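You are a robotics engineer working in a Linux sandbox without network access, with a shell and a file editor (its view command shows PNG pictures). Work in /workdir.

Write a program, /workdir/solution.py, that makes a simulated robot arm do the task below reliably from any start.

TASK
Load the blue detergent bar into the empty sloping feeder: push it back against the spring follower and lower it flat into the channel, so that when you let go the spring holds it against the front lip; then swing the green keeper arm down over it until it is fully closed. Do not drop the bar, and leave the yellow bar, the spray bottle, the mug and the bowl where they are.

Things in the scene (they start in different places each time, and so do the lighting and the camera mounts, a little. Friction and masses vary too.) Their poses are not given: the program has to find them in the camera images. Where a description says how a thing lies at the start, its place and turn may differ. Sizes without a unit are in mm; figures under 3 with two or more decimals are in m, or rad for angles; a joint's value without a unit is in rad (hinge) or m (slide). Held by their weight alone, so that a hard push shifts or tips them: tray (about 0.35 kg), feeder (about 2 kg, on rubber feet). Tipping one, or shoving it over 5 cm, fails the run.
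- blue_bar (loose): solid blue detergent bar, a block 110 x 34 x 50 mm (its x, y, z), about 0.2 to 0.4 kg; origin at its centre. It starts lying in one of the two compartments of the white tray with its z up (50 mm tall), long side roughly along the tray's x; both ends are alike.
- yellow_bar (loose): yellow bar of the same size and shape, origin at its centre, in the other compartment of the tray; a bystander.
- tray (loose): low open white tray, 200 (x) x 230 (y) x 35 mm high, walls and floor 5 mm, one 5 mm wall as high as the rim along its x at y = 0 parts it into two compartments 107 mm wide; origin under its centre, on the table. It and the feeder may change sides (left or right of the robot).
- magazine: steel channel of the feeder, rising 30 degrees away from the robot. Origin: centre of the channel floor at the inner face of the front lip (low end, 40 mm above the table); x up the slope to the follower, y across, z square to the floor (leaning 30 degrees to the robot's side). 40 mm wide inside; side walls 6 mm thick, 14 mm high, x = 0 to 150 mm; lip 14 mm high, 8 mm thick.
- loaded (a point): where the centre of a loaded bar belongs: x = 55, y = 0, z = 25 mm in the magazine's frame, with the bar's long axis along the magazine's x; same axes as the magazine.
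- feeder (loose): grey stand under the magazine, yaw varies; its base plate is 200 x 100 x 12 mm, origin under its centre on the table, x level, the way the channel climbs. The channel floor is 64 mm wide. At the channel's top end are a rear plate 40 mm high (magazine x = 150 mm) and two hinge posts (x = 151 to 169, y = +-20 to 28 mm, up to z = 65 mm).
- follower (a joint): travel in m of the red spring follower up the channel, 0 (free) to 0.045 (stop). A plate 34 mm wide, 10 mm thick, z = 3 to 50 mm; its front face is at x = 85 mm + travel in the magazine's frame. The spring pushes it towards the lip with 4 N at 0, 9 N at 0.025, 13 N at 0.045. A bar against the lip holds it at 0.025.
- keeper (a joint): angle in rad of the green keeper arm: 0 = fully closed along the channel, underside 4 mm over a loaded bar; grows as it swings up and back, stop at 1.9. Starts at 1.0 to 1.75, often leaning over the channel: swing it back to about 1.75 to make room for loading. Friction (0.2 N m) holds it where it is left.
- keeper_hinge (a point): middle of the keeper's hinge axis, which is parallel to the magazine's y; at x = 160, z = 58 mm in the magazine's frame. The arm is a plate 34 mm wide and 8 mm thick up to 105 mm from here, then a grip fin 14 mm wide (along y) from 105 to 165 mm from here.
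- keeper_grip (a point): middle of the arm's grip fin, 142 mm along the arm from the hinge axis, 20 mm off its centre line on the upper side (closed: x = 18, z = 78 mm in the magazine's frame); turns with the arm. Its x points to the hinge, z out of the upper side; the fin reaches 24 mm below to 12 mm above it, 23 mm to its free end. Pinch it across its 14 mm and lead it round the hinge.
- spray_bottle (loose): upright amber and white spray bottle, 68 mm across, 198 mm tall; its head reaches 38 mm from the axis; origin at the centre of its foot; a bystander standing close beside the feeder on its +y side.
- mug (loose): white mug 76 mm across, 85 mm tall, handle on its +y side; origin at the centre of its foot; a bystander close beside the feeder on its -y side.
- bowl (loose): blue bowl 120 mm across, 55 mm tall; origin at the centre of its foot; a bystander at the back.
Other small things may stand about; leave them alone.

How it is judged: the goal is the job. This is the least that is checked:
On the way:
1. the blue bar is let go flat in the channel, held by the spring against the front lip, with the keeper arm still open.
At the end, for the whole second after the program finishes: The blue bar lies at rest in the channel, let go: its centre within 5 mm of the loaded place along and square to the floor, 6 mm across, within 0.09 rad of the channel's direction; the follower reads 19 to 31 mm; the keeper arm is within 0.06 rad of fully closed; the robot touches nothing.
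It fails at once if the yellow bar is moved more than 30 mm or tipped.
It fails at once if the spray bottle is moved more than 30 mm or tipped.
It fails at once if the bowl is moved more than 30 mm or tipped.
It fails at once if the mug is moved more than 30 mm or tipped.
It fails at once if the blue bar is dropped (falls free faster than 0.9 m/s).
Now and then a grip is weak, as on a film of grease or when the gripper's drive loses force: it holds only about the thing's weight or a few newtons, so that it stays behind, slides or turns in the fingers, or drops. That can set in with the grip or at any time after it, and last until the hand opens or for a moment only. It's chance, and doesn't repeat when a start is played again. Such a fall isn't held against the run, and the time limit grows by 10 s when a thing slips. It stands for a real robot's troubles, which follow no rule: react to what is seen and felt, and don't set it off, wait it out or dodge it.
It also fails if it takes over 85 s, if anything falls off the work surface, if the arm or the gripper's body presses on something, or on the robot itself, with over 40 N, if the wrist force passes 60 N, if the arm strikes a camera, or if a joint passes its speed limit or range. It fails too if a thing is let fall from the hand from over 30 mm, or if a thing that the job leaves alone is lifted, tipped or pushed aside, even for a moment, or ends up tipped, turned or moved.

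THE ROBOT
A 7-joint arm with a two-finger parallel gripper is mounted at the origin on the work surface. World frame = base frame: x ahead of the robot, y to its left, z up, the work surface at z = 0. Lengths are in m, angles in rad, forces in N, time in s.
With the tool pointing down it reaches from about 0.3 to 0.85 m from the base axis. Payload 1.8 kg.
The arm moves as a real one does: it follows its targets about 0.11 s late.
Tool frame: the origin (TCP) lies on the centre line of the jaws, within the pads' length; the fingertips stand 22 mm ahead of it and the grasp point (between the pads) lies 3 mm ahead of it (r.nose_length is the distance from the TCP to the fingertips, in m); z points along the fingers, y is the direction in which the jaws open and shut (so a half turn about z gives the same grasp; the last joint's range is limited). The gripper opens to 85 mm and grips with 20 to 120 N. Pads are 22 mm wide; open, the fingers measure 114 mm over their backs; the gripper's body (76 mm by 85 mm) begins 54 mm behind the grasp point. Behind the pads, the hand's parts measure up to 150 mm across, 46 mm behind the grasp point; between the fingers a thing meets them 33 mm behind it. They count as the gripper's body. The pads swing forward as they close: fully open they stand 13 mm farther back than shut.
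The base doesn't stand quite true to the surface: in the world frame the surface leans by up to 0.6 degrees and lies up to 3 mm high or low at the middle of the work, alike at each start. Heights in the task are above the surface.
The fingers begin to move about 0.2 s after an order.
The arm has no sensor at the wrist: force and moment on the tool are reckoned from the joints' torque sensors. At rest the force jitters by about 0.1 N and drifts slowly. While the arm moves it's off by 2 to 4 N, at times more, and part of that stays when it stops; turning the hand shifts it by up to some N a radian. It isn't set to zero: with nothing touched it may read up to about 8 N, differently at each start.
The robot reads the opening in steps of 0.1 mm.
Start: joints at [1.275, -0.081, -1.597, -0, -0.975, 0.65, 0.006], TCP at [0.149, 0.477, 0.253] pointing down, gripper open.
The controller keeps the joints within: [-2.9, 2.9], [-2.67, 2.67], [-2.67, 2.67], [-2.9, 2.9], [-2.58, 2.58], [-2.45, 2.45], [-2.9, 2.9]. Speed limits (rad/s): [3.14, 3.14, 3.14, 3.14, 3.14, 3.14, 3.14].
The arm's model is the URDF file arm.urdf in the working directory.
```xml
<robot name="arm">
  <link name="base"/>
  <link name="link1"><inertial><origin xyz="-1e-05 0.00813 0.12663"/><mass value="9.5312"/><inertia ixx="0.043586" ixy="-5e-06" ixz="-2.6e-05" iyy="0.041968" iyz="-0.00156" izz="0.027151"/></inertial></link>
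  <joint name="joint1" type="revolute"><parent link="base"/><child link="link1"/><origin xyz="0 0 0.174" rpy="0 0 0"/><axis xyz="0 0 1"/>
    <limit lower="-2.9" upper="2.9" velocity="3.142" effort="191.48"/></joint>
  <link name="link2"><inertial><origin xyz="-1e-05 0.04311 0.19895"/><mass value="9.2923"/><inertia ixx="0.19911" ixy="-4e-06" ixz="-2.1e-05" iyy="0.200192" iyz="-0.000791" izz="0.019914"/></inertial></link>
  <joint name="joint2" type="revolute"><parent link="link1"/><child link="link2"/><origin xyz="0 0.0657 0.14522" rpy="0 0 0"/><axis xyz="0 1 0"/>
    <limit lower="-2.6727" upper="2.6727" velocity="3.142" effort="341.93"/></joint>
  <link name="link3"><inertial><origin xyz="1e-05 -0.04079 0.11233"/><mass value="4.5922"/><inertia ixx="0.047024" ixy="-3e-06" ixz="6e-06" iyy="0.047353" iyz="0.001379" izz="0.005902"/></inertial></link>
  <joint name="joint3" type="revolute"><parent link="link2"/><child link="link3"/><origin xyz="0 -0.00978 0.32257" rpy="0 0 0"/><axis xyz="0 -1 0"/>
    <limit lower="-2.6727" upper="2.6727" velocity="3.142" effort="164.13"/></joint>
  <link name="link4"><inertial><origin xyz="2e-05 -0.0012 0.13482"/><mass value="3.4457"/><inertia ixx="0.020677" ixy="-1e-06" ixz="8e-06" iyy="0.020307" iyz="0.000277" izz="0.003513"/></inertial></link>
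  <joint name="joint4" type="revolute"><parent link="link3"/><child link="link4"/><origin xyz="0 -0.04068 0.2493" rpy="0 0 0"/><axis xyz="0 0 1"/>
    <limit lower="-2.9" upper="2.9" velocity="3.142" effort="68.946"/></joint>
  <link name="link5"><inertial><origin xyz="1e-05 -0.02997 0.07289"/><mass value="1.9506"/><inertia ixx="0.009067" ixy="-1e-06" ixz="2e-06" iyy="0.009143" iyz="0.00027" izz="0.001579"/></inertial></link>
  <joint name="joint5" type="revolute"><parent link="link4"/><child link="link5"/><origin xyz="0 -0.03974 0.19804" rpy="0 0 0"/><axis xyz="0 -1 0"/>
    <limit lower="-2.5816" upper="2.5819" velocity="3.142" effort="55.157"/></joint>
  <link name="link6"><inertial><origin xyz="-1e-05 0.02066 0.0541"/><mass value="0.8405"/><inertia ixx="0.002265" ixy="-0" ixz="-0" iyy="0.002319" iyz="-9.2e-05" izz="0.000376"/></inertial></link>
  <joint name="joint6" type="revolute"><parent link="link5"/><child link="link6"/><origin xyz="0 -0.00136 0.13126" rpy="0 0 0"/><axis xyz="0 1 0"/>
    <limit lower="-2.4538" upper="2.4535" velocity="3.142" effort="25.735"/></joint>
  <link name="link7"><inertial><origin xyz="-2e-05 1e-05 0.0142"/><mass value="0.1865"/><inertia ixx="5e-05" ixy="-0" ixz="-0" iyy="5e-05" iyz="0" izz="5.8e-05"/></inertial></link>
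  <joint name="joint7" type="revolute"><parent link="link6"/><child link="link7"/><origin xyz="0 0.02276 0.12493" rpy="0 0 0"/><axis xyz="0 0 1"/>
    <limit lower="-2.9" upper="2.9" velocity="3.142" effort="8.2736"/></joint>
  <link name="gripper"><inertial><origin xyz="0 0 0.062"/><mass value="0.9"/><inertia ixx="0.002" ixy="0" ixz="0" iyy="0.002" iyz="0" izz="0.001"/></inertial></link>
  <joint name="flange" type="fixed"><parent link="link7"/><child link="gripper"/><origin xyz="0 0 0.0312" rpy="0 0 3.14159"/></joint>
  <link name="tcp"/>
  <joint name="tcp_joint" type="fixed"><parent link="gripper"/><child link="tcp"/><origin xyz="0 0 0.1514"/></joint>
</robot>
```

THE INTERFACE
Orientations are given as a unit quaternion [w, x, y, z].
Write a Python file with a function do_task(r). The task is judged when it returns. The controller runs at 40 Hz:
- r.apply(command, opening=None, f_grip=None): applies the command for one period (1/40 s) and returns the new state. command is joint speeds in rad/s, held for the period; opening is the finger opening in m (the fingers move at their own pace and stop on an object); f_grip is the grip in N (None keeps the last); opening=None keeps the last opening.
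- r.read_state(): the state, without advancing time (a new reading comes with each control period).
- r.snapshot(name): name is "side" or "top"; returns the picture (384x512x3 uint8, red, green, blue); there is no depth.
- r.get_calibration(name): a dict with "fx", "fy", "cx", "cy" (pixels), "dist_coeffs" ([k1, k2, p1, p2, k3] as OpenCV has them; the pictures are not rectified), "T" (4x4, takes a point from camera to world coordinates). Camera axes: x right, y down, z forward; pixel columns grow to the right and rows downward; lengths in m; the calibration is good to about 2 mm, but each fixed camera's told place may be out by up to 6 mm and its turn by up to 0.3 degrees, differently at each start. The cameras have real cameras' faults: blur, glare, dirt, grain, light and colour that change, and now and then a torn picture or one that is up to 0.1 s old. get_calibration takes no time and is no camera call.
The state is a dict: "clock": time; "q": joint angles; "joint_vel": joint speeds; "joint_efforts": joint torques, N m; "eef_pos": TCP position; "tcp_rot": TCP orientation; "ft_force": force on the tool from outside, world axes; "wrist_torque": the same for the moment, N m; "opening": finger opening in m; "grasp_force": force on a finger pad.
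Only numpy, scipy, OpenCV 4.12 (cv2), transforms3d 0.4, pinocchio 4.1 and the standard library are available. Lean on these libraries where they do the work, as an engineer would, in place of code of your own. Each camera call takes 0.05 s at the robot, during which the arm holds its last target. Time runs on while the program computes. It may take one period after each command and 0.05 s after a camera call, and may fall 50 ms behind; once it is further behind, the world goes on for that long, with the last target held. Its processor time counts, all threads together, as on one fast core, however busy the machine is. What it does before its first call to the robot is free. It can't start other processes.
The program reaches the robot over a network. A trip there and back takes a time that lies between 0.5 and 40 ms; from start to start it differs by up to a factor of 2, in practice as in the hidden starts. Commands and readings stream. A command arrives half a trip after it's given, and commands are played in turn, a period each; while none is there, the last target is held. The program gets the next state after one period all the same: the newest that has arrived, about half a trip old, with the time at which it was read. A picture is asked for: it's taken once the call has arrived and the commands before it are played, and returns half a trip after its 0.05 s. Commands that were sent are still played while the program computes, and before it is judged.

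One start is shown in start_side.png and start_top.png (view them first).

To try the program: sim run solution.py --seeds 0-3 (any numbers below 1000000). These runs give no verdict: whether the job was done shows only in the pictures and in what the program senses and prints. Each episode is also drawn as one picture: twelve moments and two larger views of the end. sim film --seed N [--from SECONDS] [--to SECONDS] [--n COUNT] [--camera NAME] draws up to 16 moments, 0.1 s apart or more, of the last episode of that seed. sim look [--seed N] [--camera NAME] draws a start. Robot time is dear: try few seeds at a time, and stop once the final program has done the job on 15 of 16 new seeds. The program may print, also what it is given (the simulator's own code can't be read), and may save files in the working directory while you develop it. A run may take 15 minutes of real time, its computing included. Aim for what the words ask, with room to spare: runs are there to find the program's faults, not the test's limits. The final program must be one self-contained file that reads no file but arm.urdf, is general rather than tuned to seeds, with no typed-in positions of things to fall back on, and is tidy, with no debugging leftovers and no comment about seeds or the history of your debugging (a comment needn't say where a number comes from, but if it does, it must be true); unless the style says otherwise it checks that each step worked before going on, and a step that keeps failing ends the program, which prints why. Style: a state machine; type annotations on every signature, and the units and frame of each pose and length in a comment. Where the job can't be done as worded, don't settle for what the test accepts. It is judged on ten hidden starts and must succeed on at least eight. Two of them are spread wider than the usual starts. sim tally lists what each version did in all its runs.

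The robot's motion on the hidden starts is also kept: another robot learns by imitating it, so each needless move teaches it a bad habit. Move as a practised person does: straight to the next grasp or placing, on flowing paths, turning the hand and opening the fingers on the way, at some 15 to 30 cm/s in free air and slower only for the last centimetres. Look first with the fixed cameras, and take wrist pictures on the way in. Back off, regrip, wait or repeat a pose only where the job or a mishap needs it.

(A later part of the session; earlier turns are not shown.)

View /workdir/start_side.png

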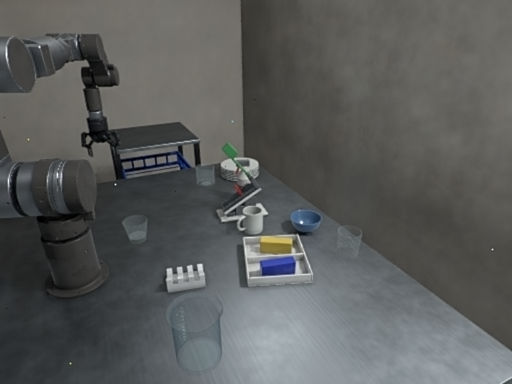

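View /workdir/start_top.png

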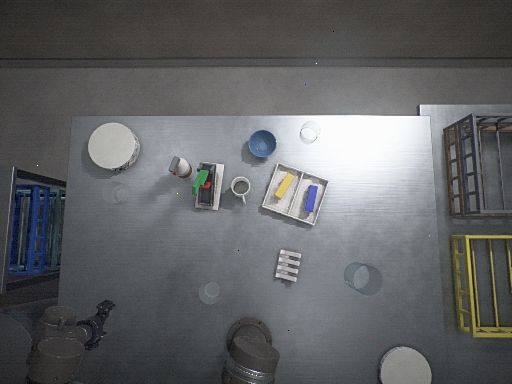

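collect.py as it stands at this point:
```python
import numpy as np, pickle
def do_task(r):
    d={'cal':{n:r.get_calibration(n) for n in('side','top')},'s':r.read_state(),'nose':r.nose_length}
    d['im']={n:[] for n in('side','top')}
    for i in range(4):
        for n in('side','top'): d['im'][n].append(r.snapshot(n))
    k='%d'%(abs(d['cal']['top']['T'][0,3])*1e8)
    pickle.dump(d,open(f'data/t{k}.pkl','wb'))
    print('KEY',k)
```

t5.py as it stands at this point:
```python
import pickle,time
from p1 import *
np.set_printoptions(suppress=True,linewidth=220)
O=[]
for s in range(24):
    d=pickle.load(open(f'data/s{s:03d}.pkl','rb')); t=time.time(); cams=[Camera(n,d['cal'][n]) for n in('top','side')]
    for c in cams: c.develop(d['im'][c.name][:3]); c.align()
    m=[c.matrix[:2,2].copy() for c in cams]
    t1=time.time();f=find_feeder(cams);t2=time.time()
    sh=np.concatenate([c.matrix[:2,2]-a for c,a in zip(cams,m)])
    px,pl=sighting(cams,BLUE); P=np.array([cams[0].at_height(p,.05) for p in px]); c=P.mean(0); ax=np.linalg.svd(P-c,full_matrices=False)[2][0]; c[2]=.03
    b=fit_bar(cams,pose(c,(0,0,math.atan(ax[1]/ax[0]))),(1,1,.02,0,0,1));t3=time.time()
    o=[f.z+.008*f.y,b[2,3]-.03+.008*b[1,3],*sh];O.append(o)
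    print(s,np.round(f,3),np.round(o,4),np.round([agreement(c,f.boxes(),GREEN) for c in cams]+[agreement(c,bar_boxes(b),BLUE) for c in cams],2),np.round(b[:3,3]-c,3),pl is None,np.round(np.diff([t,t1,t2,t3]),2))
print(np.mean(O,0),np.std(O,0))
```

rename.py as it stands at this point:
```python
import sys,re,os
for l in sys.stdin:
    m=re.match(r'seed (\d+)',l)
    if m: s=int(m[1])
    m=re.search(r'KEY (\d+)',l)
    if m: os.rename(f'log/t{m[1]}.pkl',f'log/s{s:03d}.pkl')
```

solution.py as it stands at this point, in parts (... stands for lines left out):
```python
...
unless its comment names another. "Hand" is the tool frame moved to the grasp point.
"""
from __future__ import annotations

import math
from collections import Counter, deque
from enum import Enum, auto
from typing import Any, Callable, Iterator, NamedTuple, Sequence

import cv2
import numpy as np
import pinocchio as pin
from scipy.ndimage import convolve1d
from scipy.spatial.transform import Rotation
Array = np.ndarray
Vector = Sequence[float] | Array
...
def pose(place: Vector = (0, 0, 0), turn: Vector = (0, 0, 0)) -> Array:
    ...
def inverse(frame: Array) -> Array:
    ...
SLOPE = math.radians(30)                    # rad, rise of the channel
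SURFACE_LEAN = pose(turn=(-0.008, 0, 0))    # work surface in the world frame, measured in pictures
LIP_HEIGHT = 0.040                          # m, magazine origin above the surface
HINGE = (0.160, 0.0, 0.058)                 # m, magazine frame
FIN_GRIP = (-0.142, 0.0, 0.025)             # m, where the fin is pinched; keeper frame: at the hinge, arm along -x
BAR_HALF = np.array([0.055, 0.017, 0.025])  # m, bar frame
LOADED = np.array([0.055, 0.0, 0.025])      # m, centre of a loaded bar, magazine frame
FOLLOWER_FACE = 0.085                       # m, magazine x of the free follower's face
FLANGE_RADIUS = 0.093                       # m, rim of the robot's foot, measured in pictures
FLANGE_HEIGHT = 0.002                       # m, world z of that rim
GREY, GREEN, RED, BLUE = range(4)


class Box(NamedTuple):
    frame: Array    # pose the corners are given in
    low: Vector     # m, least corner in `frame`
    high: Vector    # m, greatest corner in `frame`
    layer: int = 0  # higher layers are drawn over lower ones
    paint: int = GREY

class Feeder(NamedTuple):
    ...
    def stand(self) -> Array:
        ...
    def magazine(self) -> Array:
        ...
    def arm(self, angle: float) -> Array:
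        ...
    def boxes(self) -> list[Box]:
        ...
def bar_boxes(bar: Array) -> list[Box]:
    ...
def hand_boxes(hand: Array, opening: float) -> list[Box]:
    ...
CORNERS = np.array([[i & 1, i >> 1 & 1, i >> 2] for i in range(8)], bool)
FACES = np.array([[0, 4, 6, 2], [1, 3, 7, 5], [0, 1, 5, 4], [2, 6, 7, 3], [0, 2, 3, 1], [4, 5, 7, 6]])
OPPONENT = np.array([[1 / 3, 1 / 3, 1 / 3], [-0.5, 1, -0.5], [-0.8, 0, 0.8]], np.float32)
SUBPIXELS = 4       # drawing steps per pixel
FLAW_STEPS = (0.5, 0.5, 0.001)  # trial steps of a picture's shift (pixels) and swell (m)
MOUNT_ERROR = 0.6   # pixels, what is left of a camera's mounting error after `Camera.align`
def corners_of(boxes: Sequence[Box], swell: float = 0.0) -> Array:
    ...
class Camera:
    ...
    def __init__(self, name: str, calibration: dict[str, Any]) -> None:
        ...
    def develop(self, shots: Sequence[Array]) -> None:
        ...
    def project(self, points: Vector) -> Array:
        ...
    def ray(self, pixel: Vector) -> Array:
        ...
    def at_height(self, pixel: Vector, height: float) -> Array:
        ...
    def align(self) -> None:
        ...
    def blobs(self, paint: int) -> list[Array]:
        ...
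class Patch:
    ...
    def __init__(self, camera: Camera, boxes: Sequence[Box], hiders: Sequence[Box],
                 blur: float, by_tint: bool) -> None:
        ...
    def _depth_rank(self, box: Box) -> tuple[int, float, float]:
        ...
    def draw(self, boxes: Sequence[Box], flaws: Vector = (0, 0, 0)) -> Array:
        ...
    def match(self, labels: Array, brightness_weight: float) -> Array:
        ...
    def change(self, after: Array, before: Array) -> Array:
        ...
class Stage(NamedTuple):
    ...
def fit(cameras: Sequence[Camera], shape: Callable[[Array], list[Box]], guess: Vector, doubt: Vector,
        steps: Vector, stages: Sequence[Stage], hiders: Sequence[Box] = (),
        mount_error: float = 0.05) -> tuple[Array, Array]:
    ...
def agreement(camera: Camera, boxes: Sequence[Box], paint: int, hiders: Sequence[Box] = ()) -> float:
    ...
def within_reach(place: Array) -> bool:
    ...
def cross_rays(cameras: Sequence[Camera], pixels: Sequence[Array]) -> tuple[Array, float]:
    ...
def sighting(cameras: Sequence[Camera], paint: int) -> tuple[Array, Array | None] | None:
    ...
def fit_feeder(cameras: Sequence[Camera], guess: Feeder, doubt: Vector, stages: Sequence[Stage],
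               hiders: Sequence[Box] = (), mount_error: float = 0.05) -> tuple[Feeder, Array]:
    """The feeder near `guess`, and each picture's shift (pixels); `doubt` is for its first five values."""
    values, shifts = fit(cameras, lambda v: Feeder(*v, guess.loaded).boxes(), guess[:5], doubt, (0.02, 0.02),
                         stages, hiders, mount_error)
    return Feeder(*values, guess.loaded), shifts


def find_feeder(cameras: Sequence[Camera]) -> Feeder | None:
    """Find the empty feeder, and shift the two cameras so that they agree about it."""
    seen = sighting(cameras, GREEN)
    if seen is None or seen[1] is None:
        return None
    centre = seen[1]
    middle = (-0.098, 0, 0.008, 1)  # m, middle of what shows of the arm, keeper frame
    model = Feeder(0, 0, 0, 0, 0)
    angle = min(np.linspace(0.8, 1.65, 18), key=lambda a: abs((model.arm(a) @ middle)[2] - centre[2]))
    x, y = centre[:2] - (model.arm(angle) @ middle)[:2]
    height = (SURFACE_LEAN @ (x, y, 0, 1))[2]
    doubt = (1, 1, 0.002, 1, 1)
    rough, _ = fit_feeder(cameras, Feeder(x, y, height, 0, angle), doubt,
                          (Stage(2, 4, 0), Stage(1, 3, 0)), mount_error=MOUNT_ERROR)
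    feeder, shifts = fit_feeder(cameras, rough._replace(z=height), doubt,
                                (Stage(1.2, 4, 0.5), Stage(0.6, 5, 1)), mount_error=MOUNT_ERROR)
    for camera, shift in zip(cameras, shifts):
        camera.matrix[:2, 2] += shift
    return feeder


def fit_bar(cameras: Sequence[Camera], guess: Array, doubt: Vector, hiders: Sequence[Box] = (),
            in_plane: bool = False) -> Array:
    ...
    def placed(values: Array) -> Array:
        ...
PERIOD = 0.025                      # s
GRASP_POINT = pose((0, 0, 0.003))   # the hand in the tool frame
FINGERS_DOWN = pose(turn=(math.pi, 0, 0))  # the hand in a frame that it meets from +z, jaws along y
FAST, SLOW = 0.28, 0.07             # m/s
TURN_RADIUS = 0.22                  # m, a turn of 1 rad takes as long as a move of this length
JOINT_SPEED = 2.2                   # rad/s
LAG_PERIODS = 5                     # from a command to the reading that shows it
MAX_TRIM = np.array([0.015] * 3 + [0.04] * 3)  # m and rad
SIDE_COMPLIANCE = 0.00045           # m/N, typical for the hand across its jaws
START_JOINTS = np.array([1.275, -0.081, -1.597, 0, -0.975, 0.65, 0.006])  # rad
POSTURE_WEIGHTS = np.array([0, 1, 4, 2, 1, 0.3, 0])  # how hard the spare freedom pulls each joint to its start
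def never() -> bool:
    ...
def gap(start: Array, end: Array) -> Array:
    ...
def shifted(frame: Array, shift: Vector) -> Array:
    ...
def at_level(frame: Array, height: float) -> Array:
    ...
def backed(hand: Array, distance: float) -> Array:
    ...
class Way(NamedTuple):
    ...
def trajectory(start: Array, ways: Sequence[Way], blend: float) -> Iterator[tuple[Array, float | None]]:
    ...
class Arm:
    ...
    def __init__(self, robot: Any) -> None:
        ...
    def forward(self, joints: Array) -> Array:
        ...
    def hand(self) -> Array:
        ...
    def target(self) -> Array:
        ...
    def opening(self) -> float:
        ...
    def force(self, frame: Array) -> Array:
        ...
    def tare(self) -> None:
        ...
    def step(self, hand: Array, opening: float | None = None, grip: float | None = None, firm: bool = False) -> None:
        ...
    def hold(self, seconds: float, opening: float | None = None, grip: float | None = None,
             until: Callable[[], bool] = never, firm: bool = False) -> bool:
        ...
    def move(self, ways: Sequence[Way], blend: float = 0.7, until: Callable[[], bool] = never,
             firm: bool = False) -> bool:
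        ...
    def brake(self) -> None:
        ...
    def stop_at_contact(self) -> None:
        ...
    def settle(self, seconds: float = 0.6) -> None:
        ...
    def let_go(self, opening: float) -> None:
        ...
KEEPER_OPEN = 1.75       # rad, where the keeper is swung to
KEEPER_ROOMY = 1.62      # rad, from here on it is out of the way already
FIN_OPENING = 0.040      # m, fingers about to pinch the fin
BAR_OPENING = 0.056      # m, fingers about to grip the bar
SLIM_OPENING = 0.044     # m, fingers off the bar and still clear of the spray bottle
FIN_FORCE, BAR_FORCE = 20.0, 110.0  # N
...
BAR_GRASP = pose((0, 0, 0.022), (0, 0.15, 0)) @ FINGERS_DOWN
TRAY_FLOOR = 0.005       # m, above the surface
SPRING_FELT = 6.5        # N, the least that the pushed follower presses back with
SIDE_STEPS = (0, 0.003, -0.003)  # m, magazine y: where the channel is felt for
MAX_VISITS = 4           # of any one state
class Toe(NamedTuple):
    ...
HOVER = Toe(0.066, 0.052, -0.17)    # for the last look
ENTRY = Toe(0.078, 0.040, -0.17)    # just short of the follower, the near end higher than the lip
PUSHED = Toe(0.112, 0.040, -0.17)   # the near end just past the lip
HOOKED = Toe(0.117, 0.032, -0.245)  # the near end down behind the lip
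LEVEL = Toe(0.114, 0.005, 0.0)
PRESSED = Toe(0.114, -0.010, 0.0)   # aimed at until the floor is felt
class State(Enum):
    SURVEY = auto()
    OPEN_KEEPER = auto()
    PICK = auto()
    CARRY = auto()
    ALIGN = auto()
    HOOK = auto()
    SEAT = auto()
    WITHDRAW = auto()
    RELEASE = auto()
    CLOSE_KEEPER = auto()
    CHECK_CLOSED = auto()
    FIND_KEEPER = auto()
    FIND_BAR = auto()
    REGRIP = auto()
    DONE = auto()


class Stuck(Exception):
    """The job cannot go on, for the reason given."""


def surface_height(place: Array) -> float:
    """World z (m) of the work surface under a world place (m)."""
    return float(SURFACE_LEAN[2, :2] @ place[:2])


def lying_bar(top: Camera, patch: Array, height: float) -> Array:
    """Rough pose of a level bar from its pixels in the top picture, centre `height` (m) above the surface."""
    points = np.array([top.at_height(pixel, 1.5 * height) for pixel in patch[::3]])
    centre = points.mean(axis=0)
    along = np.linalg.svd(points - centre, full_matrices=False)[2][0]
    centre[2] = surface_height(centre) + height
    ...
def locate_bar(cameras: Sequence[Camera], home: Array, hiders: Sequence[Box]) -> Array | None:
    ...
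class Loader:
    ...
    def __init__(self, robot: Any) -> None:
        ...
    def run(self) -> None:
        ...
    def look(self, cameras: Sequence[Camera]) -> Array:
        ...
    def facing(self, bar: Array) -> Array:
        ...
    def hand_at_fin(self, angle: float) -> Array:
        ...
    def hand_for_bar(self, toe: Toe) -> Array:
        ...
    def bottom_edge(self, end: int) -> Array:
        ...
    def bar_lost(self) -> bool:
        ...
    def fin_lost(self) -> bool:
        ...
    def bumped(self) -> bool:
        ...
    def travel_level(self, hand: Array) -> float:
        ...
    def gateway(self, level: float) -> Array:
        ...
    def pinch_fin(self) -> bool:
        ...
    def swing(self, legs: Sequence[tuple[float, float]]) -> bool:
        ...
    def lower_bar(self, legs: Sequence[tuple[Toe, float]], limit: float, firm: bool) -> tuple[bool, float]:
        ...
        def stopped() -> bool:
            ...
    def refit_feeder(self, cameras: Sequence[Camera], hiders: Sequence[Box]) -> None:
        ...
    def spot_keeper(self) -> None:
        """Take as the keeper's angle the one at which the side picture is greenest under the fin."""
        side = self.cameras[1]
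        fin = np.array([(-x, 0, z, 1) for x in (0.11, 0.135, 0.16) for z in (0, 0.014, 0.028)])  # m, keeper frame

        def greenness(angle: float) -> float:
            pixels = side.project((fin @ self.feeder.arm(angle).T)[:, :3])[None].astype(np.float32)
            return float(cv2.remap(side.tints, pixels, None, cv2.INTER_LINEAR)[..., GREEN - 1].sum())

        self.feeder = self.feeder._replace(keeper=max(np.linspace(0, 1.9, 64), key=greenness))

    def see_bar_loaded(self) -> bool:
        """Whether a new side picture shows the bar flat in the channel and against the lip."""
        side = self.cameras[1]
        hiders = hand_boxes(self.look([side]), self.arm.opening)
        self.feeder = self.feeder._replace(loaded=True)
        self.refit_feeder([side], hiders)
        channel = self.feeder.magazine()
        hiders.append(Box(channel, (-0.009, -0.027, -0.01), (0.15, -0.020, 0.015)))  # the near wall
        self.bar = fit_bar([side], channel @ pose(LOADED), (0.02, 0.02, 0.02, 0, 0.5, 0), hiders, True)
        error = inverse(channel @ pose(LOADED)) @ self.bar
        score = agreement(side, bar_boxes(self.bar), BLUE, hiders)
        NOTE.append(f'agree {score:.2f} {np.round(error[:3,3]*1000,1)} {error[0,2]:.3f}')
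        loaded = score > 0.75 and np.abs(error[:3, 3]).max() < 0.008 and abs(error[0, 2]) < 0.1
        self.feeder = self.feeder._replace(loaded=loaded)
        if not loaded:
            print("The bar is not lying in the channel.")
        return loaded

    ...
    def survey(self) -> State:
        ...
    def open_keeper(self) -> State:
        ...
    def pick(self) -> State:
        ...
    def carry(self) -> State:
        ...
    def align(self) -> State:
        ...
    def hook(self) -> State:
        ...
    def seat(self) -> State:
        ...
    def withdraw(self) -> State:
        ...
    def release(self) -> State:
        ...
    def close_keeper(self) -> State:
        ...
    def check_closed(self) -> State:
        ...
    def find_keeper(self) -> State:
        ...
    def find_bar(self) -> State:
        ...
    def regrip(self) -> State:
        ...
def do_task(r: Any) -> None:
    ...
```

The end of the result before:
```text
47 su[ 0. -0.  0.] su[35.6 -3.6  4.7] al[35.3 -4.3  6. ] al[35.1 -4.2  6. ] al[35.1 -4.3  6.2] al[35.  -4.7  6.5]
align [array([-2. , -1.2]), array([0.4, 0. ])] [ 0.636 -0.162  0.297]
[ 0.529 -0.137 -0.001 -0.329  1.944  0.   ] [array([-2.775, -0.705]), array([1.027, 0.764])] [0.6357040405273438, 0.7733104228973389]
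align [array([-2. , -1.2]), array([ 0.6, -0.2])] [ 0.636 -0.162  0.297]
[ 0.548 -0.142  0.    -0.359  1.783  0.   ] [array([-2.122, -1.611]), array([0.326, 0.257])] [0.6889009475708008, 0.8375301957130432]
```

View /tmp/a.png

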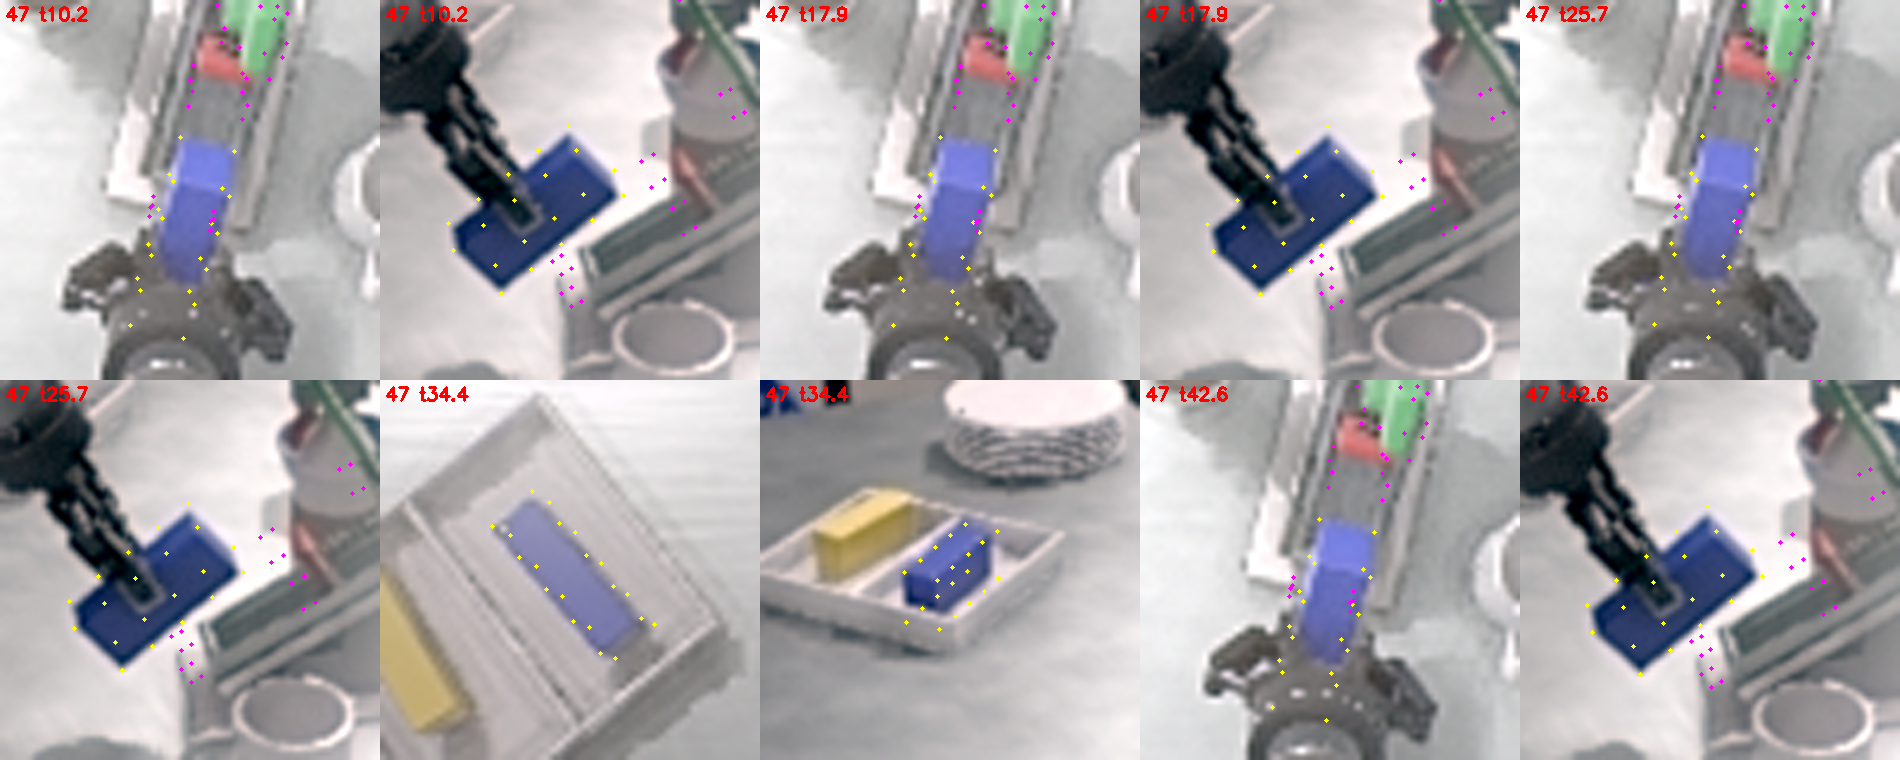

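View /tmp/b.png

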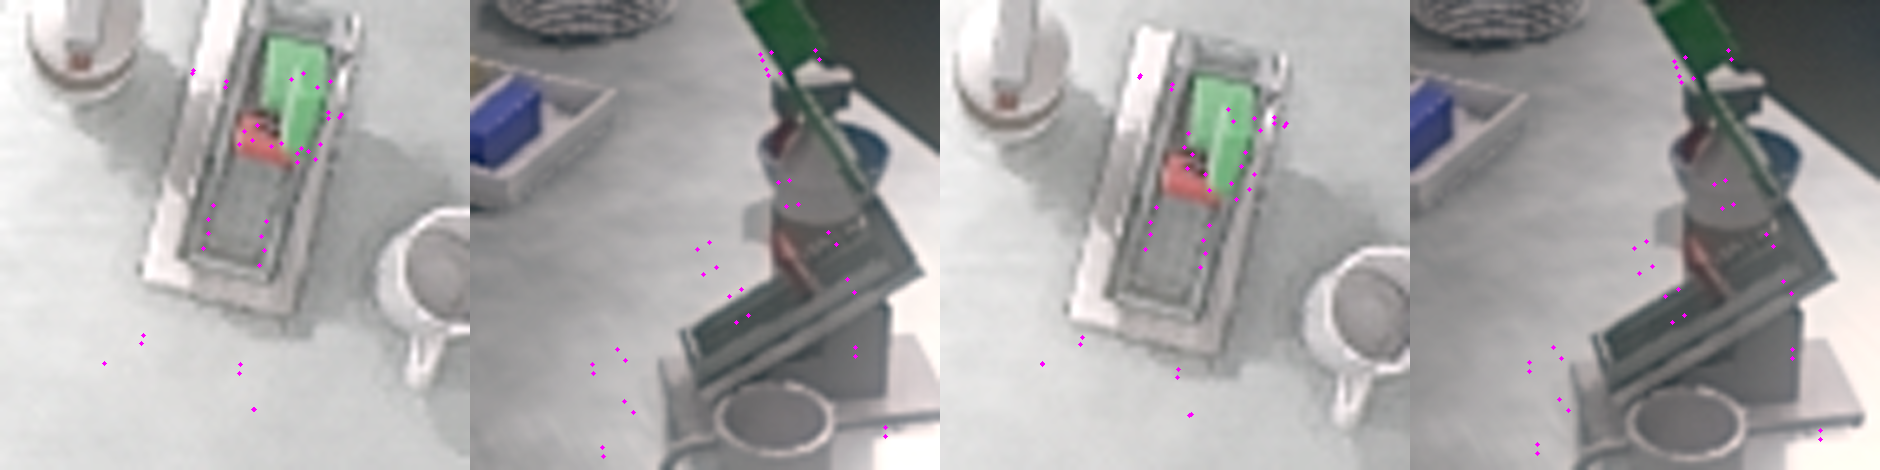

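```bash
cd /workdir; sed 's#log/#data/#g' rename.py > rename_d.py; sim run collect.py --seeds 47-99 | python rename_d.py; python - <<'E'
def sub(a,b,new):
    global s
    i=s.index(a); j=s.index(b,i); s=s[:i]+new+s[j:]
s=open('p1.py').read()
sub("def find_feeder","    doubt = (1, 1, 0.002, 1, 1)",'''def likeliest_feeder(cameras: Sequence[Camera], options: Sequence[Feeder], shifts: Array) -> Feeder:
    """The option and shift (m, world, shape (n, 3)) that put the keeper on green and the follower on red."""
    on_keeper = [(-x, y, 0, 1) for x in (0.02, 0.05, 0.08) for y in (-0.008, 0.008)]       # m, keeper frame
    on_keeper += [(-x, 0, z, 1) for x in (0.115, 0.135, 0.155) for z in (0.004, 0.024)]
    on_follower = [(FOLLOWER_FACE + 0.005, y, z, 1) for y in (-0.008, 0.008) for z in (0.025, 0.042)]  # m, magazine
    points = np.array([np.r_[on_keeper @ option.arm(option.keeper).T, on_follower @ option.magazine().T]
                       for option in options])[:, None, :, :3] + shifts[:, None]
    score = np.zeros(len(options) * len(shifts))
    for camera in cameras:
        pixels = camera.project(points).reshape(len(score), -1, 2).astype(np.float32)
        tints = cv2.remap(np.sqrt(cv2.GaussianBlur(camera.tints, (0, 0), 1.2)), pixels, None, cv2.INTER_LINEAR)
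        green, red = tints[:, :len(on_keeper), GREEN - 1].mean(axis=1), tints[:, len(on_keeper):, RED - 1].mean(axis=1)
        score += green / (green.max() + 1) + 0.5 * red / (red.max() + 1)
    best, shift = divmod(int(score.argmax()), len(shifts))
    x, y, z = options[best][:3] + shifts[shift]
    return options[best]._replace(x=x, y=y, z=z)


def find_feeder(cameras: Sequence[Camera]) -> Feeder | None:
    """Find the empty feeder, and shift the two cameras so that they agree about it."""
    seen = sighting(cameras, GREEN)
    if seen is None:
        return None
    options = []
    for yaw, angle in product(np.linspace(-0.6, 0.6, 7), np.linspace(0.9, 1.85, 11)):
        middle = Feeder(0, 0, 0, yaw, angle).arm(angle) @ (-0.09, 0, 0.008, 1)  # m, of the keeper
        place = cameras[0].at_height(seen[0].mean(axis=0), middle[2]) - middle[:3]
        options.append(Feeder(*place[:2], surface_height(place), yaw, angle))
    shifts = np.array([(x, y, 0) for x in np.linspace(-0.024, 0.024, 7) for y in np.linspace(-0.012, 0.012, 5)])
    guess = likeliest_feeder(cameras, options, shifts)
''')
s=s.replace("Feeder(x, y, height, 0, angle), doubt,\n                          (Stage(2, 4, 0), Stage(1, 3, 0))","guess, doubt, (Stage(1.5, 3, 0), Stage(1, 3, 0))").replace("_replace(z=height)","_replace(z=guess.z)")
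s=s.replace("from typing","from itertools import product\nfrom typing")
sh='''def surface_height(place: Array) -> float:
    """World z (m) of the work surface under a world place (m)."""
    return float(SURFACE_LEAN[2, :2] @ place[:2])


'''
s=s.replace("class Box(NamedTuple)",sh+"class Box(NamedTuple)")
open('p1.py','w').write(s)
s=open('p3.py').read(); s=s.replace(sh,'')
sub("        side = self.cameras[1]\n        fin = np","    def see_bar_loaded",'''        options = [self.feeder._replace(keeper=angle) for angle in np.linspace(0, 1.9, 64)]
        self.feeder = likeliest_feeder(self.cameras[1:], options, np.zeros((1, 3)))

''')
open('p3.py','w').write(s)
E
cat p1.py p2.py p3.py > solution.py
cat > t5.py <<'E'
import pickle,time,glob,solution
from solution import *
from multiprocessing import Pool
np.set_printoptions(suppress=True,linewidth=220,precision=3)
def job(p):
    d=pickle.load(open(p,'rb')); out=[]
    if 'im' not in d: d['im']={n:[im for k,m,im in d['I'] if k==0 and m==n][:3] for n in('top','side')}
    for sl in(slice(0,3),slice(-3,None)):
        t=time.process_time(); cams=[Camera(n,d['cal'][n]) for n in('top','side')]; m0=[c.matrix[:2,2].copy() for c in cams]
        for c in cams: c.develop(d['im'][c.name][sl]); c.align()
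        m=[c.matrix[:2,2].copy() for c in cams]; G=[]; o=solution.likeliest_feeder
        solution.likeliest_feeder=lambda *a:(G.append(o(*a)),G[0])[1]
        f=find_feeder(cams); solution.likeliest_feeder=o
        if f is None: return p+' NONE'
        sh=np.concatenate([c.matrix[:2,2]-a for c,a in zip(cams,m)]); seen=sighting(cams,BLUE)
        if seen is None: return p+' NOBAR'
        b=fit_bar(cams[:1],lying_bar(cams[0],seen[0],.03),(1,1,0,0,0,1)); out.append((np.array(f[:5]),b[:2,3]))
    ag=[agreement(c,f.boxes(),k) for k in(GREEN,RED) for c in cams]+[agreement(cams[0],bar_boxes(b),BLUE)]
    return f'{p[-7:-4]} {np.array(f[:5])} guess {np.round((np.array(G[0][:5])-f[:5])[[0,1,3,4]]*[1e3,1e3,100,100])} rep {np.round((out[0][0]-out[1][0])*1000)[[0,1,3,4]]} {np.round((out[0][1]-out[1][1])*1000)} fl {np.abs(np.array(m)-m0).max():.1f} sh {np.abs(sh).max():.1f} ag {np.round(ag,2)} {time.process_time()-t:.2f}'
for l in Pool(4).map(job,sorted(glob.glob('data/s*.pkl'))+[f'log/s{s:03d}.pkl' for s in range(24,47)]): print(l)
E
OMP_NUM_THREADS=1 python t5.py
```

```text
000 [ 0.487 -0.134  0.001 -0.342  1.526] guess [-2. -9. 14. -6.] rep [-0.  0. -1. -0.] [ 0. -0.] fl 1.2 sh 0.1 ag [0.97 0.96 0.91 0.94 0.97] 0.42
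001 [ 0.537  0.23  -0.002  0.307  1.122] guess [ -1.   5. -11.  -3.] rep [ 0. -0. -0.  1.] [0. 0.] fl 2.2 sh 0.3 ag [0.98 0.94 0.89 0.79 0.98] 0.35
002 [ 0.434 -0.223  0.003 -0.281  1.087] guess [ 1. -1.  8.  0.] rep [ 0. -0. -2. -1.] [0. 0.] fl 2.0 sh 0.5 ag [0.98 0.95 0.87 0.91 0.97] 0.43
003 [ 0.468  0.272 -0.003  0.061  1.017] guess [-3.  0. -6. -2.] rep [ 0. -0.  0.  0.] [-0. -0.] fl 2.2 sh 0.9 ag [0.98 0.9  0.87 0.89 0.97] 0.33
004 [ 0.48  -0.294  0.002 -0.294  1.263] guess [-1. -3.  9.  2.] rep [-0.  0. -0. -1.] [-0.  0.] fl 1.6 sh 0.2 ag [0.95 0.98 0.67 0.93 0.96] 0.45
005 [ 0.388  0.308 -0.001 -0.141  1.66 ] guess [-3. -5. 14. -0.] rep [-0. -0.  2.  1.] [ 0. -0.] fl 1.0 sh 0.7 ag [0.95 0.93 0.79 0.94 0.96] 0.35
006 [ 0.486 -0.123  0.002 -0.085  1.115] guess [ 3.  1.  9. -2.] rep [-0. -0.  1.  1.] [ 0. -0.] fl 1.2 sh 0.7 ag [0.98 0.98 0.81 0.71 0.93] 0.37
007 [ 0.379  0.246 -0.001 -0.205  1.457] guess [ 0. -3.  1.  1.] rep [-0.  0. -1.  0.] [-0.  0.] fl 1.4 sh 0.5 ag [0.98 0.93 0.92 0.94 0.97] 0.37
008 [ 0.431 -0.225  0.003  0.206  1.461] guess [-0. -0. -1.  1.] rep [0. 0. 1. 0.] [-0. -0.] fl 2.0 sh 0.5 ag [0.96 0.97 0.9  0.76 0.99] 0.47
009 [ 0.418  0.218 -0.002  0.213  1.704] guess [ 11. -19.  39.  -4.] rep [ 0. -0. -1. -1.] [ 0. -0.] fl 2.0 sh 0.2 ag [0.93 0.96 0.86 0.78 0.99] 0.39
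010 [ 0.428 -0.325  0.003 -0.251  1.261] guess [ 1. -1.  5.  2.] rep [ 0.  0. -1. -0.] [ 0. -0.] fl 2.4 sh 0.2 ag [0.97 0.97 0.83 0.84 0.95] 0.47
011 [ 0.38  -0.247  0.004 -0.324  1.649] guess [ -2. -12.  12.   1.] rep [-0.  0. -1. -2.] [ 0. -0.] fl 2.2 sh 0.5 ag [0.9  0.97 0.74 0.81 0.95] 0.48
012 [ 0.34   0.338 -0.001 -0.229  1.301] guess [-0. -6.  3.  7.] rep [ 0.  0. -3.  1.] [-0. -0.] fl 2.2 sh 0.7 ag [0.99 0.97 0.91 0.97 0.96] 0.37
013 [ 0.491  0.235 -0.002 -0.164  1.722] guess [-3. -7. 16.  3.] rep [ 0. -0. -2. -1.] [ 0. -0.] fl 1.4 sh 0.2 ag [0.88 0.91 0.88 0.9  0.99] 0.38
014 [0.402 0.144 0.001 0.251 1.104] guess [ 2. -3. -5. -1.] rep [-0. -0.  0.  3.] [-1.  0.] fl 1.8 sh 0.7 ag [0.98 0.96 0.96 0.82 0.96] 0.37
015 [ 0.435 -0.258  0.002 -0.319  1.202] guess [ 4. -7. 12. -2.] rep [-0. -0.  1.  1.] [ 0. -0.] fl 0.6 sh 0.3 ag [0.94 0.98 0.93 0.96 0.99] 0.46
016 [ 0.523  0.24  -0.002 -0.111  1.506] guess [-1. -9. 11.  6.] rep [ 0.  0.  1. -2.] [-0. -0.] fl 1.2 sh 0.4 ag [0.99 0.95 0.93 0.66 0.96] 0.34
017 [ 0.542 -0.247  0.003 -0.098  1.266] guess [ 0. -4. 10.  1.] rep [ 0. -0.  1. -0.] [0. 0.] fl 1.6 sh 0.5 ag [0.99 0.95 0.94 0.66 0.99] 0.42
018 [ 0.534  0.344 -0.002 -0.285  1.464] guess [-4.  0.  9.  1.] rep [-0.  0. -1. -1.] [-0.  0.] fl 1.8 sh 0.5 ag [0.99 0.96 0.91 0.95 0.99] 0.34
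019 [ 0.44   0.358 -0.001 -0.319  1.274] guess [ -7. -10.  12.  10.] rep [ 0. -0. -0. -0.] [-0.  0.] fl 1.8 sh 0.8 ag [0.99 0.96 0.92 0.94 0.99] 0.34
020 [0.396 0.215 0.    0.016 1.693] guess [ 1. -9. 18. -3.] rep [ 0. -1.  6. -1.] [0. 0.] fl 2.2 sh 0.9 ag [0.97 0.94 0.9  0.69 0.94] 0.36
021 [ 0.471 -0.276  0.003 -0.293  1.33 ] guess [-1. -4.  9.  5.] rep [-0. -0.  2. -0.] [ 0. -0.] fl 1.8 sh 0.4 ag [0.98 0.96 0.97 0.91 0.98] 0.51
022 [ 0.517  0.242 -0.002  0.096  1.597] guess [ 2. -2. 10. -3.] rep [0. 0. 2. 0.] [0. 0.] fl 0.8 sh 0.2 ag [0.97 0.9  0.96 0.87 0.99] 0.36
023 [ 0.429 -0.287  0.005 -0.283  1.476] guess [-2. -4.  8.  9.] rep [-0. -0.  2. -0.] [-0.  0.] fl 2.4 sh 0.9 ag [0.97 0.98 0.94 0.94 0.97] 0.48
047 [ 0.58  -0.153  0.002 -0.301  1.566] guess [-1. -6. 10. -0.] rep [-0. -0.  4.  1.] [0. 1.] fl 2.0 sh 0.7 ag [0.98 0.92 0.98 0.64 0.96] 0.42
048 [ 0.563 -0.148  0.002  0.137  1.198] guess [ 0. -1.  6. -1.] rep [-0.  0. -1.  1.] [-0. -0.] fl 1.6 sh 0.2 ag [0.98 0.84 0.98 0.78 0.99] 0.41
049 [ 0.492 -0.255  0.002  0.102  1.633] guess [ -3.  16. -30.   3.] rep [ 0. -0.  2.  0.] [-0. -0.] fl 1.8 sh 0.2 ag [0.99 0.85 0.95 0.66 1.  ] 0.50
050 [ 0.391 -0.312  0.004  0.346  1.576] guess [ 3. -5.  5. -1.] rep [-0.  0. -3. -0.] [-0.  0.] fl 2.2 sh 0.5 ag [0.95 0.96 0.9  0.73 0.99] 0.55
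051 [ 0.38   0.288 -0.002 -0.205  1.373] guess [-0.  0.  0.  0.] rep [-0.  0. -0. -2.] [ 0. -0.] fl 2.2 sh 0.3 ag [0.92 0.97 0.89 0.71 0.99] 0.34
052 [ 0.511  0.31  -0.002 -0.34   1.467] guess [ 3.  1. -6.  0.] rep [ 0.  0. -1. -1.] [ 0. -0.] fl 3.2 sh 0.8 ag [0.98 0.97 0.92 0.96 0.96] 0.34
053 [ 0.512  0.254 -0.004  0.3    1.742] guess [  6. -19.  30.   1.] rep [-0.  0. -2. -0.] [-0.  0.] fl 3.2 sh 1.1 ag [0.96 0.97 0.97 0.86 0.98] 0.36
054 [ 0.549  0.165 -0.002  0.059  1.208] guess [-1.  2. -6. -2.] rep [ 0. -0.  0. -1.] [0. 1.] fl 1.4 sh 0.4 ag [0.98 0.92 0.95 0.76 0.98] 0.33
055 [ 0.489  0.212 -0.    -0.202  1.226] guess [ 1.  2.  0. -4.] rep [-0.  0.  2.  3.] [ 0. -0.] fl 2.0 sh 0.5 ag [0.97 0.97 0.91 0.87 0.99] 0.34
056 [ 0.512 -0.215  0.002  0.164  1.623] guess [ 2. -4.  4. -6.] rep [ 0.  0.  1. -0.] [-0.  0.] fl 1.0 sh 0.2 ag [0.98 0.96 0.92 0.56 0.97] 0.45
057 [ 0.407 -0.18   0.002 -0.116  1.638] guess [ 0.  7. -8.  2.] rep [ 0.  0. -0. -0.] [-0.  0.] fl 1.0 sh 0.6 ag [0.97 0.95 0.91 0.81 0.95] 0.44
058 [ 0.489  0.259 -0.    -0.192  1.032] guess [-2.  0. -1.  6.] rep [ 0. -0. -0. -1.] [ 0. -0.] fl 1.2 sh 0.9 ag [0.98 0.97 0.92 0.95 0.97] 0.34
059 [ 0.355  0.224 -0.002 -0.109  1.722] guess [-2. -4. 11.  3.] rep [-1. -0.  3.  6.] [ 0. -0.] fl 1.8 sh 0.9 ag [0.97 0.84 0.91 0.89 0.98] 0.35
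060 [ 0.537  0.11  -0.002  0.342  1.352] guess [ -2.   2. -14.   2.] rep [-0.  0. -0.  1.] [-0.  0.] fl 2.2 sh 0.6 ag [0.97 0.93 0.92 0.82 0.96] 0.35
061 [0.478 0.183 0.    0.143 1.013] guess [  4.   4. -14.  -2.] rep [-0. -0.  2.  2.] [-0. -0.] fl 1.0 sh 0.8 ag [0.98 0.96 0.91 0.91 0.97] 0.33
062 [ 0.526  0.302 -0.002 -0.146  1.152] guess [-1.  3. -5.  3.] rep [ 0.  0.  0. -1.] [0. 0.] fl 2.0 sh 0.7 ag [0.97 0.94 0.89 0.71 0.97] 0.34
063 [ 0.37   0.314 -0.005  0.003  1.355] guess [-6. -2. -0.  2.] rep [-2.  2.  0. -0.] [-3.  3.] fl 3.0 sh 1.0 ag [0.97 0.86 0.87 0.82 0.98] 0.34
064 [ 0.477  0.15  -0.    -0.129  1.641] guess [ 0. -9. 13.  2.] rep [-0. -0.  1.  0.] [0. 0.] fl 1.4 sh 0.5 ag [0.98 0.95 0.92 0.65 0.97] 0.35
065 [ 0.529  0.16   0.    -0.19   1.149] guess [-3. -4. -1.  4.] rep [ 0.  0. -2. -3.] [-0. -0.] fl 2.0 sh 0.6 ag [0.98 0.96 0.96 0.91 0.97] 0.36
066 [ 0.461  0.184 -0.001  0.089  1.161] guess [-2.  2. -9.  2.] rep [-0. -0.  0.  1.] [-0. -0.] fl 2.2 sh 0.7 ag [0.98 0.96 0.92 0.77 0.96] 0.36
067 [ 0.445  0.286 -0.001 -0.132  1.08 ] guess [-3. -3. -7. 10.] rep [-0. -0.  1.  1.] [-0.  0.] fl 0.8 sh 0.4 ag [0.96 0.98 0.9  0.81 0.99] 0.36
068 [ 0.475 -0.21   0.002  0.092  1.108] guess [ 4. -4. 11. -2.] rep [ 0.  0. -0.  1.] [ 0. -0.] fl 2.8 sh 0.5 ag [0.97 0.96 0.92 0.89 0.98] 0.46
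069 [ 0.494 -0.25   0.002  0.176  1.418] guess [ 1. -1.  2.  5.] rep [-0. -0. -0. -2.] [-0. -0.] fl 1.0 sh 0.4 ag [0.95 0.94 0.93 0.87 0.98] 0.49
070 [ 0.566 -0.262  0.003  0.336  1.443] guess [ 2. -7.  6.  3.] rep [ 0. -0.  1. -0.] [0. 0.] fl 2.0 sh 0.7 ag [0.96 0.94 0.86 0.79 0.98] 0.52
071 [ 0.521 -0.215  0.002  0.119  1.707] guess [ -1.   7. -12.   5.] rep [ 0.  0. -2.  1.] [-0. -0.] fl 1.0 sh 0.2 ag [0.98 0.87 0.97 0.79 0.97] 0.50
072 [ 0.373  0.278 -0.002 -0.287  1.281] guess [  3.   6. -11.  -0.] rep [-0.  0. -3.  1.] [ 0. -0.] fl 2.0 sh 0.5 ag [0.96 0.94 0.82 0.98 0.98] 0.36
073 [ 0.493  0.281 -0.004  0.341  1.649] guess [  5. -12.  26.   1.] rep [-0. -0.  1.  1.] [-0. -0.] fl 2.6 sh 0.9 ag [0.98 0.98 0.96 0.87 0.95] 0.37
074 [ 0.502  0.317 -0.002  0.141  1.47 ] guess [-3. -0.  6. -0.] rep [ 0.  0.  0. -1.] [0. 0.] fl 3.2 sh 1.0 ag [0.95 0.94 0.93 0.72 0.98] 0.36
075 [ 0.441 -0.276 -0.001  0.133  1.191] guess [-4. -5.  7. -1.] rep [-0.  0. -2.  1.] [ 0. -0.] fl 3.2 sh 0.9 ag [0.97 0.97 0.9  0.85 0.97] 0.45
076 [ 0.401 -0.179  0.     0.167  1.71 ] guess [ -9.   8. -17.   4.] rep [ 0. -0. -0. -1.] [0. 0.] fl 1.0 sh 0.7 ag [0.68 0.95 0.72 0.69 0.99] 0.46
077 [ 0.494  0.349 -0.003 -0.113  1.005] guess [-6. -7. 11.  9.] rep [-0.  0. -1.  1.] [ 0. -0.] fl 2.6 sh 0.3 ag [0.93 0.97 0.88 0.68 0.98] 0.35
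078 [ 0.532  0.138 -0.001  0.233  1.253] guess [-2.  1. -3.  3.] rep [-0.  0. -0. -0.] [-0.  0.] fl 2.2 sh 0.6 ag [0.97 0.83 0.94 0.58 0.98] 0.37
079 [ 0.445  0.353 -0.001 -0.334  1.102] guess [-3.  1. -7.  8.] rep [ 0. -0.  1. -0.] [-0.  0.] fl 1.8 sh 1.1 ag [0.97 0.97 0.88 0.92 0.97] 0.36
080 [ 0.418  0.316 -0.002  0.062  1.425] guess [ -1. -12.  14.   4.] rep [ 0. -0.  0.  1.] [0. 0.] fl 1.2 sh 0.4 ag [0.98 0.97 0.92 0.84 0.97] 0.34
081 [ 0.525  0.333 -0.004  0.086  1.686] guess [  3. -18.  31.  -3.] rep [-0.  0. -0.  0.] [-0.  0.] fl 2.2 sh 0.8 ag [0.95 0.9  0.89 0.73 0.99] 0.36
082 [0.463 0.148 0.002 0.328 1.295] guess [ -3.   3. -13.   8.] rep [-0.  0. -2.  2.] [ 0. -0.] fl 1.8 sh 1.6 ag [0.98 0.95 0.96 0.79 0.96] 0.36
083 [ 0.387 -0.175  0.002 -0.132  1.411] guess [-2.  5. -7.  6.] rep [ 0.  0.  0. -1.] [-0.  0.] fl 2.2 sh 0.3 ag [0.97 0.94 0.94 0.87 0.94] 0.42
084 [ 0.556 -0.235  0.001  0.27   1.262] guess [-1. -1. 13.  2.] rep [-0. -0.  1.  0.] [-0.  0.] fl 1.6 sh 0.2 ag [0.95 0.93 0.87 0.79 0.99] 0.43
085 [ 0.487  0.254 -0.003 -0.021  1.038] guess [  4.   5. -18.  -4.] rep [ 0. -0.  0. -0.] [-0.  0.] fl 1.4 sh 0.2 ag [0.97 0.96 0.96 0.66 0.96] 0.33
086 [ 0.528 -0.176  0.003 -0.087  1.141] guess [-5.  3.  9.  4.] rep [ 0.  1. -1.  1.] [0. 1.] fl 2.4 sh 0.4 ag [0.98 0.97 0.89 0.71 0.98] 0.39
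087 [ 0.413  0.195 -0.002 -0.017  1.088] guess [-5. -2.  2.  0.] rep [ 0. -0. -0. -1.] [ 0. -0.] fl 1.2 sh 0.4 ag [0.96 0.97 0.95 0.81 0.99] 0.36
088 [ 0.391  0.185 -0.     0.136  1.432] guess [-3. -8.  6.  4.] rep [-0. -0.  4.  4.] [ 0. -0.] fl 2.0 sh 0.6 ag [0.95 0.96 0.94 0.81 0.94] 0.36
089 [ 0.449  0.238 -0.002 -0.337  1.372] guess [-2.  6. -6.  0.] rep [ 0.  0. -1. -1.] [-0. -0.] fl 2.0 sh 0.6 ag [0.96 0.98 0.85 0.91 0.99] 0.36
090 [ 0.554 -0.241  0.001 -0.051  1.031] guess [-5. -2.  5. -4.] rep [-0.  0.  0.  0.] [-0. -0.] fl 1.4 sh 0.6 ag [0.95 0.94 0.83 0.82 0.98] 0.40
091 [ 0.382 -0.215  0.001 -0.143  1.417] guess [-2. -7. 14. -4.] rep [-0. -0.  2.  0.] [0. 0.] fl 1.2 sh 0.2 ag [0.98 0.94 0.94 0.73 0.97] 0.49
092 [ 0.334  0.288 -0.002 -0.131  1.675] guess [ 1. -5. 13. -2.] rep [-1. -0. 10.  2.] [-0.  0.] fl 1.6 sh 0.6 ag [0.96 0.89 0.92 0.85 0.97] 0.37
093 [ 0.539  0.213 -0.001 -0.047  1.299] guess [-1. -7.  5.  8.] rep [-0. -0.  2.  1.] [0. 0.] fl 1.4 sh 0.5 ag [0.96 0.92 0.94 0.8  0.99] 0.35
094 [ 0.436  0.248 -0.001 -0.319  1.431] guess [ 3.  2. -8.  4.] rep [-0. -0.  1.  0.] [ 0. -0.] fl 0.8 sh 0.6 ag [0.96 0.98 0.92 0.88 0.98] 0.37
095 [ 0.447  0.228 -0.002 -0.089  1.421] guess [-2. -8.  9.  5.] rep [-0.  0. -0.  0.] [-0. -0.] fl 1.0 sh 0.5 ag [0.99 0.93 0.9  0.79 0.94] 0.37
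096 [ 0.53  -0.244  0.003 -0.001  1.729] guess [  2.  13. -20.   3.] rep [ 0. -0.  1. -1.] [-0.  0.] fl 1.2 sh 0.4 ag [0.97 0.91 0.96 0.83 0.97] 0.49
097 [ 0.504 -0.227  0.003  0.338  1.266] guess [ 4. -3.  6.  1.] rep [ 0.  0. -0.  0.] [0. 0.] fl 1.0 sh 0.4 ag [0.99 0.92 0.9  0.79 0.93] 0.45
098 [ 0.542  0.255 -0.003 -0.143  1.252] guess [-2.  1. -6.  3.] rep [ 0.  0. -1. -1.] [ 0. -0.] fl 2.2 sh 1.1 ag [0.98 0.96 0.96 0.88 0.97] 0.35
099 [ 0.426  0.238 -0.001  0.327  1.501] guess [ -0.   5. -13.   6.] rep [ 0.  1.  1. -0.] [0. 1.] fl 3.2 sh 0.6 ag [0.96 0.91 0.95 0.67 0.97] 0.38
024 [ 0.547  0.168 -0.    -0.001  1.351] guess [ 2. -3.  0.  2.] rep [0. 0. 0. 0.] [0. 0.] fl 2.4 sh 0.5 ag [0.97 0.93 0.94 0.83 0.99] 0.36
025 [ 0.349 -0.324  0.    -0.097  1.24 ] guess [-3. -3. 10. -5.] rep [0. 0. 0. 0.] [0. 0.] fl 4.0 sh 0.7 ag [0.96 0.98 0.91 0.93 0.97] 0.51
026 [ 0.565 -0.214  0.003  0.147  1.455] guess [-3. -5.  5.  2.] rep [0. 0. 0. 0.] [0. 0.] fl 1.6 sh 0.5 ag [0.97 0.93 0.92 0.72 0.96] 0.46
027 [ 0.401  0.257 -0.001 -0.12   1.736] guess [ -3. -21.  32.   2.] rep [0. 0. 0. 0.] [0. 0.] fl 1.2 sh 0.3 ag [0.98 0.96 0.93 0.8  0.97] 0.38
028 [ 0.5   -0.079 -0.002 -0.325  1.741] guess [-6. -7. 12.  1.] rep [0. 0. 0. 0.] [0. 0.] fl 1.4 sh 0.9 ag [0.99 0.96 0.93 0.94 0.99] 0.45
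029 [ 0.477 -0.283  0.001 -0.166  1.191] guess [-0. -6. 17. -1.] rep [0. 0. 0. 0.] [0. 0.] fl 0.4 sh 0.4 ag [0.98 0.94 0.97 0.76 0.98] 0.48
030 [ 0.361 -0.325  0.003  0.067  1.19 ] guess [-2. -3. 13. -0.] rep [0. 0. 0. 0.] [0. 0.] fl 0.8 sh 0.1 ag [0.93 0.97 0.93 0.91 0.99] 0.53
031 [ 0.511  0.26  -0.    -0.02   1.526] guess [-1. -3.  2.  4.] rep [0. 0. 0. 0.] [0. 0.] fl 2.6 sh 0.9 ag [0.97 0.93 0.91 0.65 0.96] 0.35
032 [ 0.569  0.187 -0.002 -0.129  1.135] guess [-0.  5. -7. -4.] rep [0. 0. 0. 0.] [0. 0.] fl 2.2 sh 0.4 ag [0.94 0.98 0.82 0.68 0.98] 0.33
033 [ 0.525  0.289 -0.001 -0.175  1.186] guess [-1.  3. -3. -0.] rep [0. 0. 0. 0.] [0. 0.] fl 1.0 sh 0.8 ag [0.97 0.94 0.82 0.79 0.98] 0.34
034 [ 0.407 -0.209 -0.001  0.11   1.436] guess [-4. -2.  9.  3.] rep [0. 0. 0. 0.] [0. 0.] fl 3.2 sh 0.9 ag [0.97 0.92 0.96 0.89 0.99] 0.43
035 [ 0.478  0.259 -0.002  0.312  1.153] guess [ -5.   2. -11.   3.] rep [0. 0. 0. 0.] [0. 0.] fl 1.6 sh 0.7 ag [0.97 0.96 0.9  0.76 0.97] 0.34
036 [ 0.541 -0.143 -0.    -0.07   1.13 ] guess [ 4. -1.  7. -4.] rep [0. 0. 0. 0.] [0. 0.] fl 3.0 sh 0.5 ag [0.97 0.97 0.95 0.74 0.98] 0.35
037 [ 0.466  0.285 -0.002  0.156  1.631] guess [  0. -12.  24.   3.] rep [0. 0. 0. 0.] [0. 0.] fl 1.2 sh 0.2 ag [0.91 0.93 0.9  0.7  0.98] 0.36
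038 [ 0.439 -0.256  0.003  0.095  1.262] guess [-2. -4. 10.  2.] rep [0. 0. 0. 0.] [0. 0.] fl 2.2 sh 0.1 ag [0.97 0.97 0.95 0.86 0.99] 0.46
039 [ 0.483  0.379 -0.002 -0.135  1.141] guess [ 4.  4. -6. -5.] rep [0. 0. 0. 0.] [0. 0.] fl 1.8 sh 0.6 ag [0.97 0.95 0.88 0.94 0.97] 0.35
040 [ 0.425  0.22  -0.002 -0.317  1.466] guess [ -7. -10.  12.  10.] rep [0. 0. 0. 0.] [0. 0.] fl 2.4 sh 0.3 ag [0.95 0.96 0.86 0.98 0.99] 0.37
041 [ 0.454 -0.147  0.003  0.23   1.171] guess [ 2. -5. 17.  1.] rep [0. 0. 0. 0.] [0. 0.] fl 1.2 sh 0.7 ag [0.98 0.94 0.75 0.82 0.97] 0.44
042 [ 0.408 -0.257  0.001  0.138  1.113] guess [ 2.  0.  6. -2.] rep [0. 0. 0. 0.] [0. 0.] fl 3.8 sh 0.3 ag [0.98 0.98 0.9  0.72 0.98] 0.47
043 [ 0.397 -0.321  0.002  0.234  1.105] guess [ 5. -2. 17. -1.] rep [0. 0. 0. 0.] [0. 0.] fl 3.2 sh 0.3 ag [0.97 0.97 0.96 0.72 0.97] 0.49
044 [ 0.455 -0.367  0.003  0.338  1.511] guess [ 3. -3.  6. -4.] rep [0. 0. 0. 0.] [0. 0.] fl 2.2 sh 0.4 ag [0.98 0.93 0.94 0.88 0.95] 0.54
045 [ 0.482 -0.318  0.003  0.216  1.09 ] guess [-3.  1. -2. -0.] rep [0. 0. 0. 0.] [0. 0.] fl 2.2 sh 0.3 ag [0.99 0.97 0.93 0.81 0.96] 0.49
046 [ 0.428 -0.256  0.003  0.084  1.052] guess [-1. -3. 12.  4.] rep [0. 0. 0. 0.] [0. 0.] fl 0.8 sh 0.4 ag [0.98 0.96 0.88 0.76 0.93] 0.43
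```

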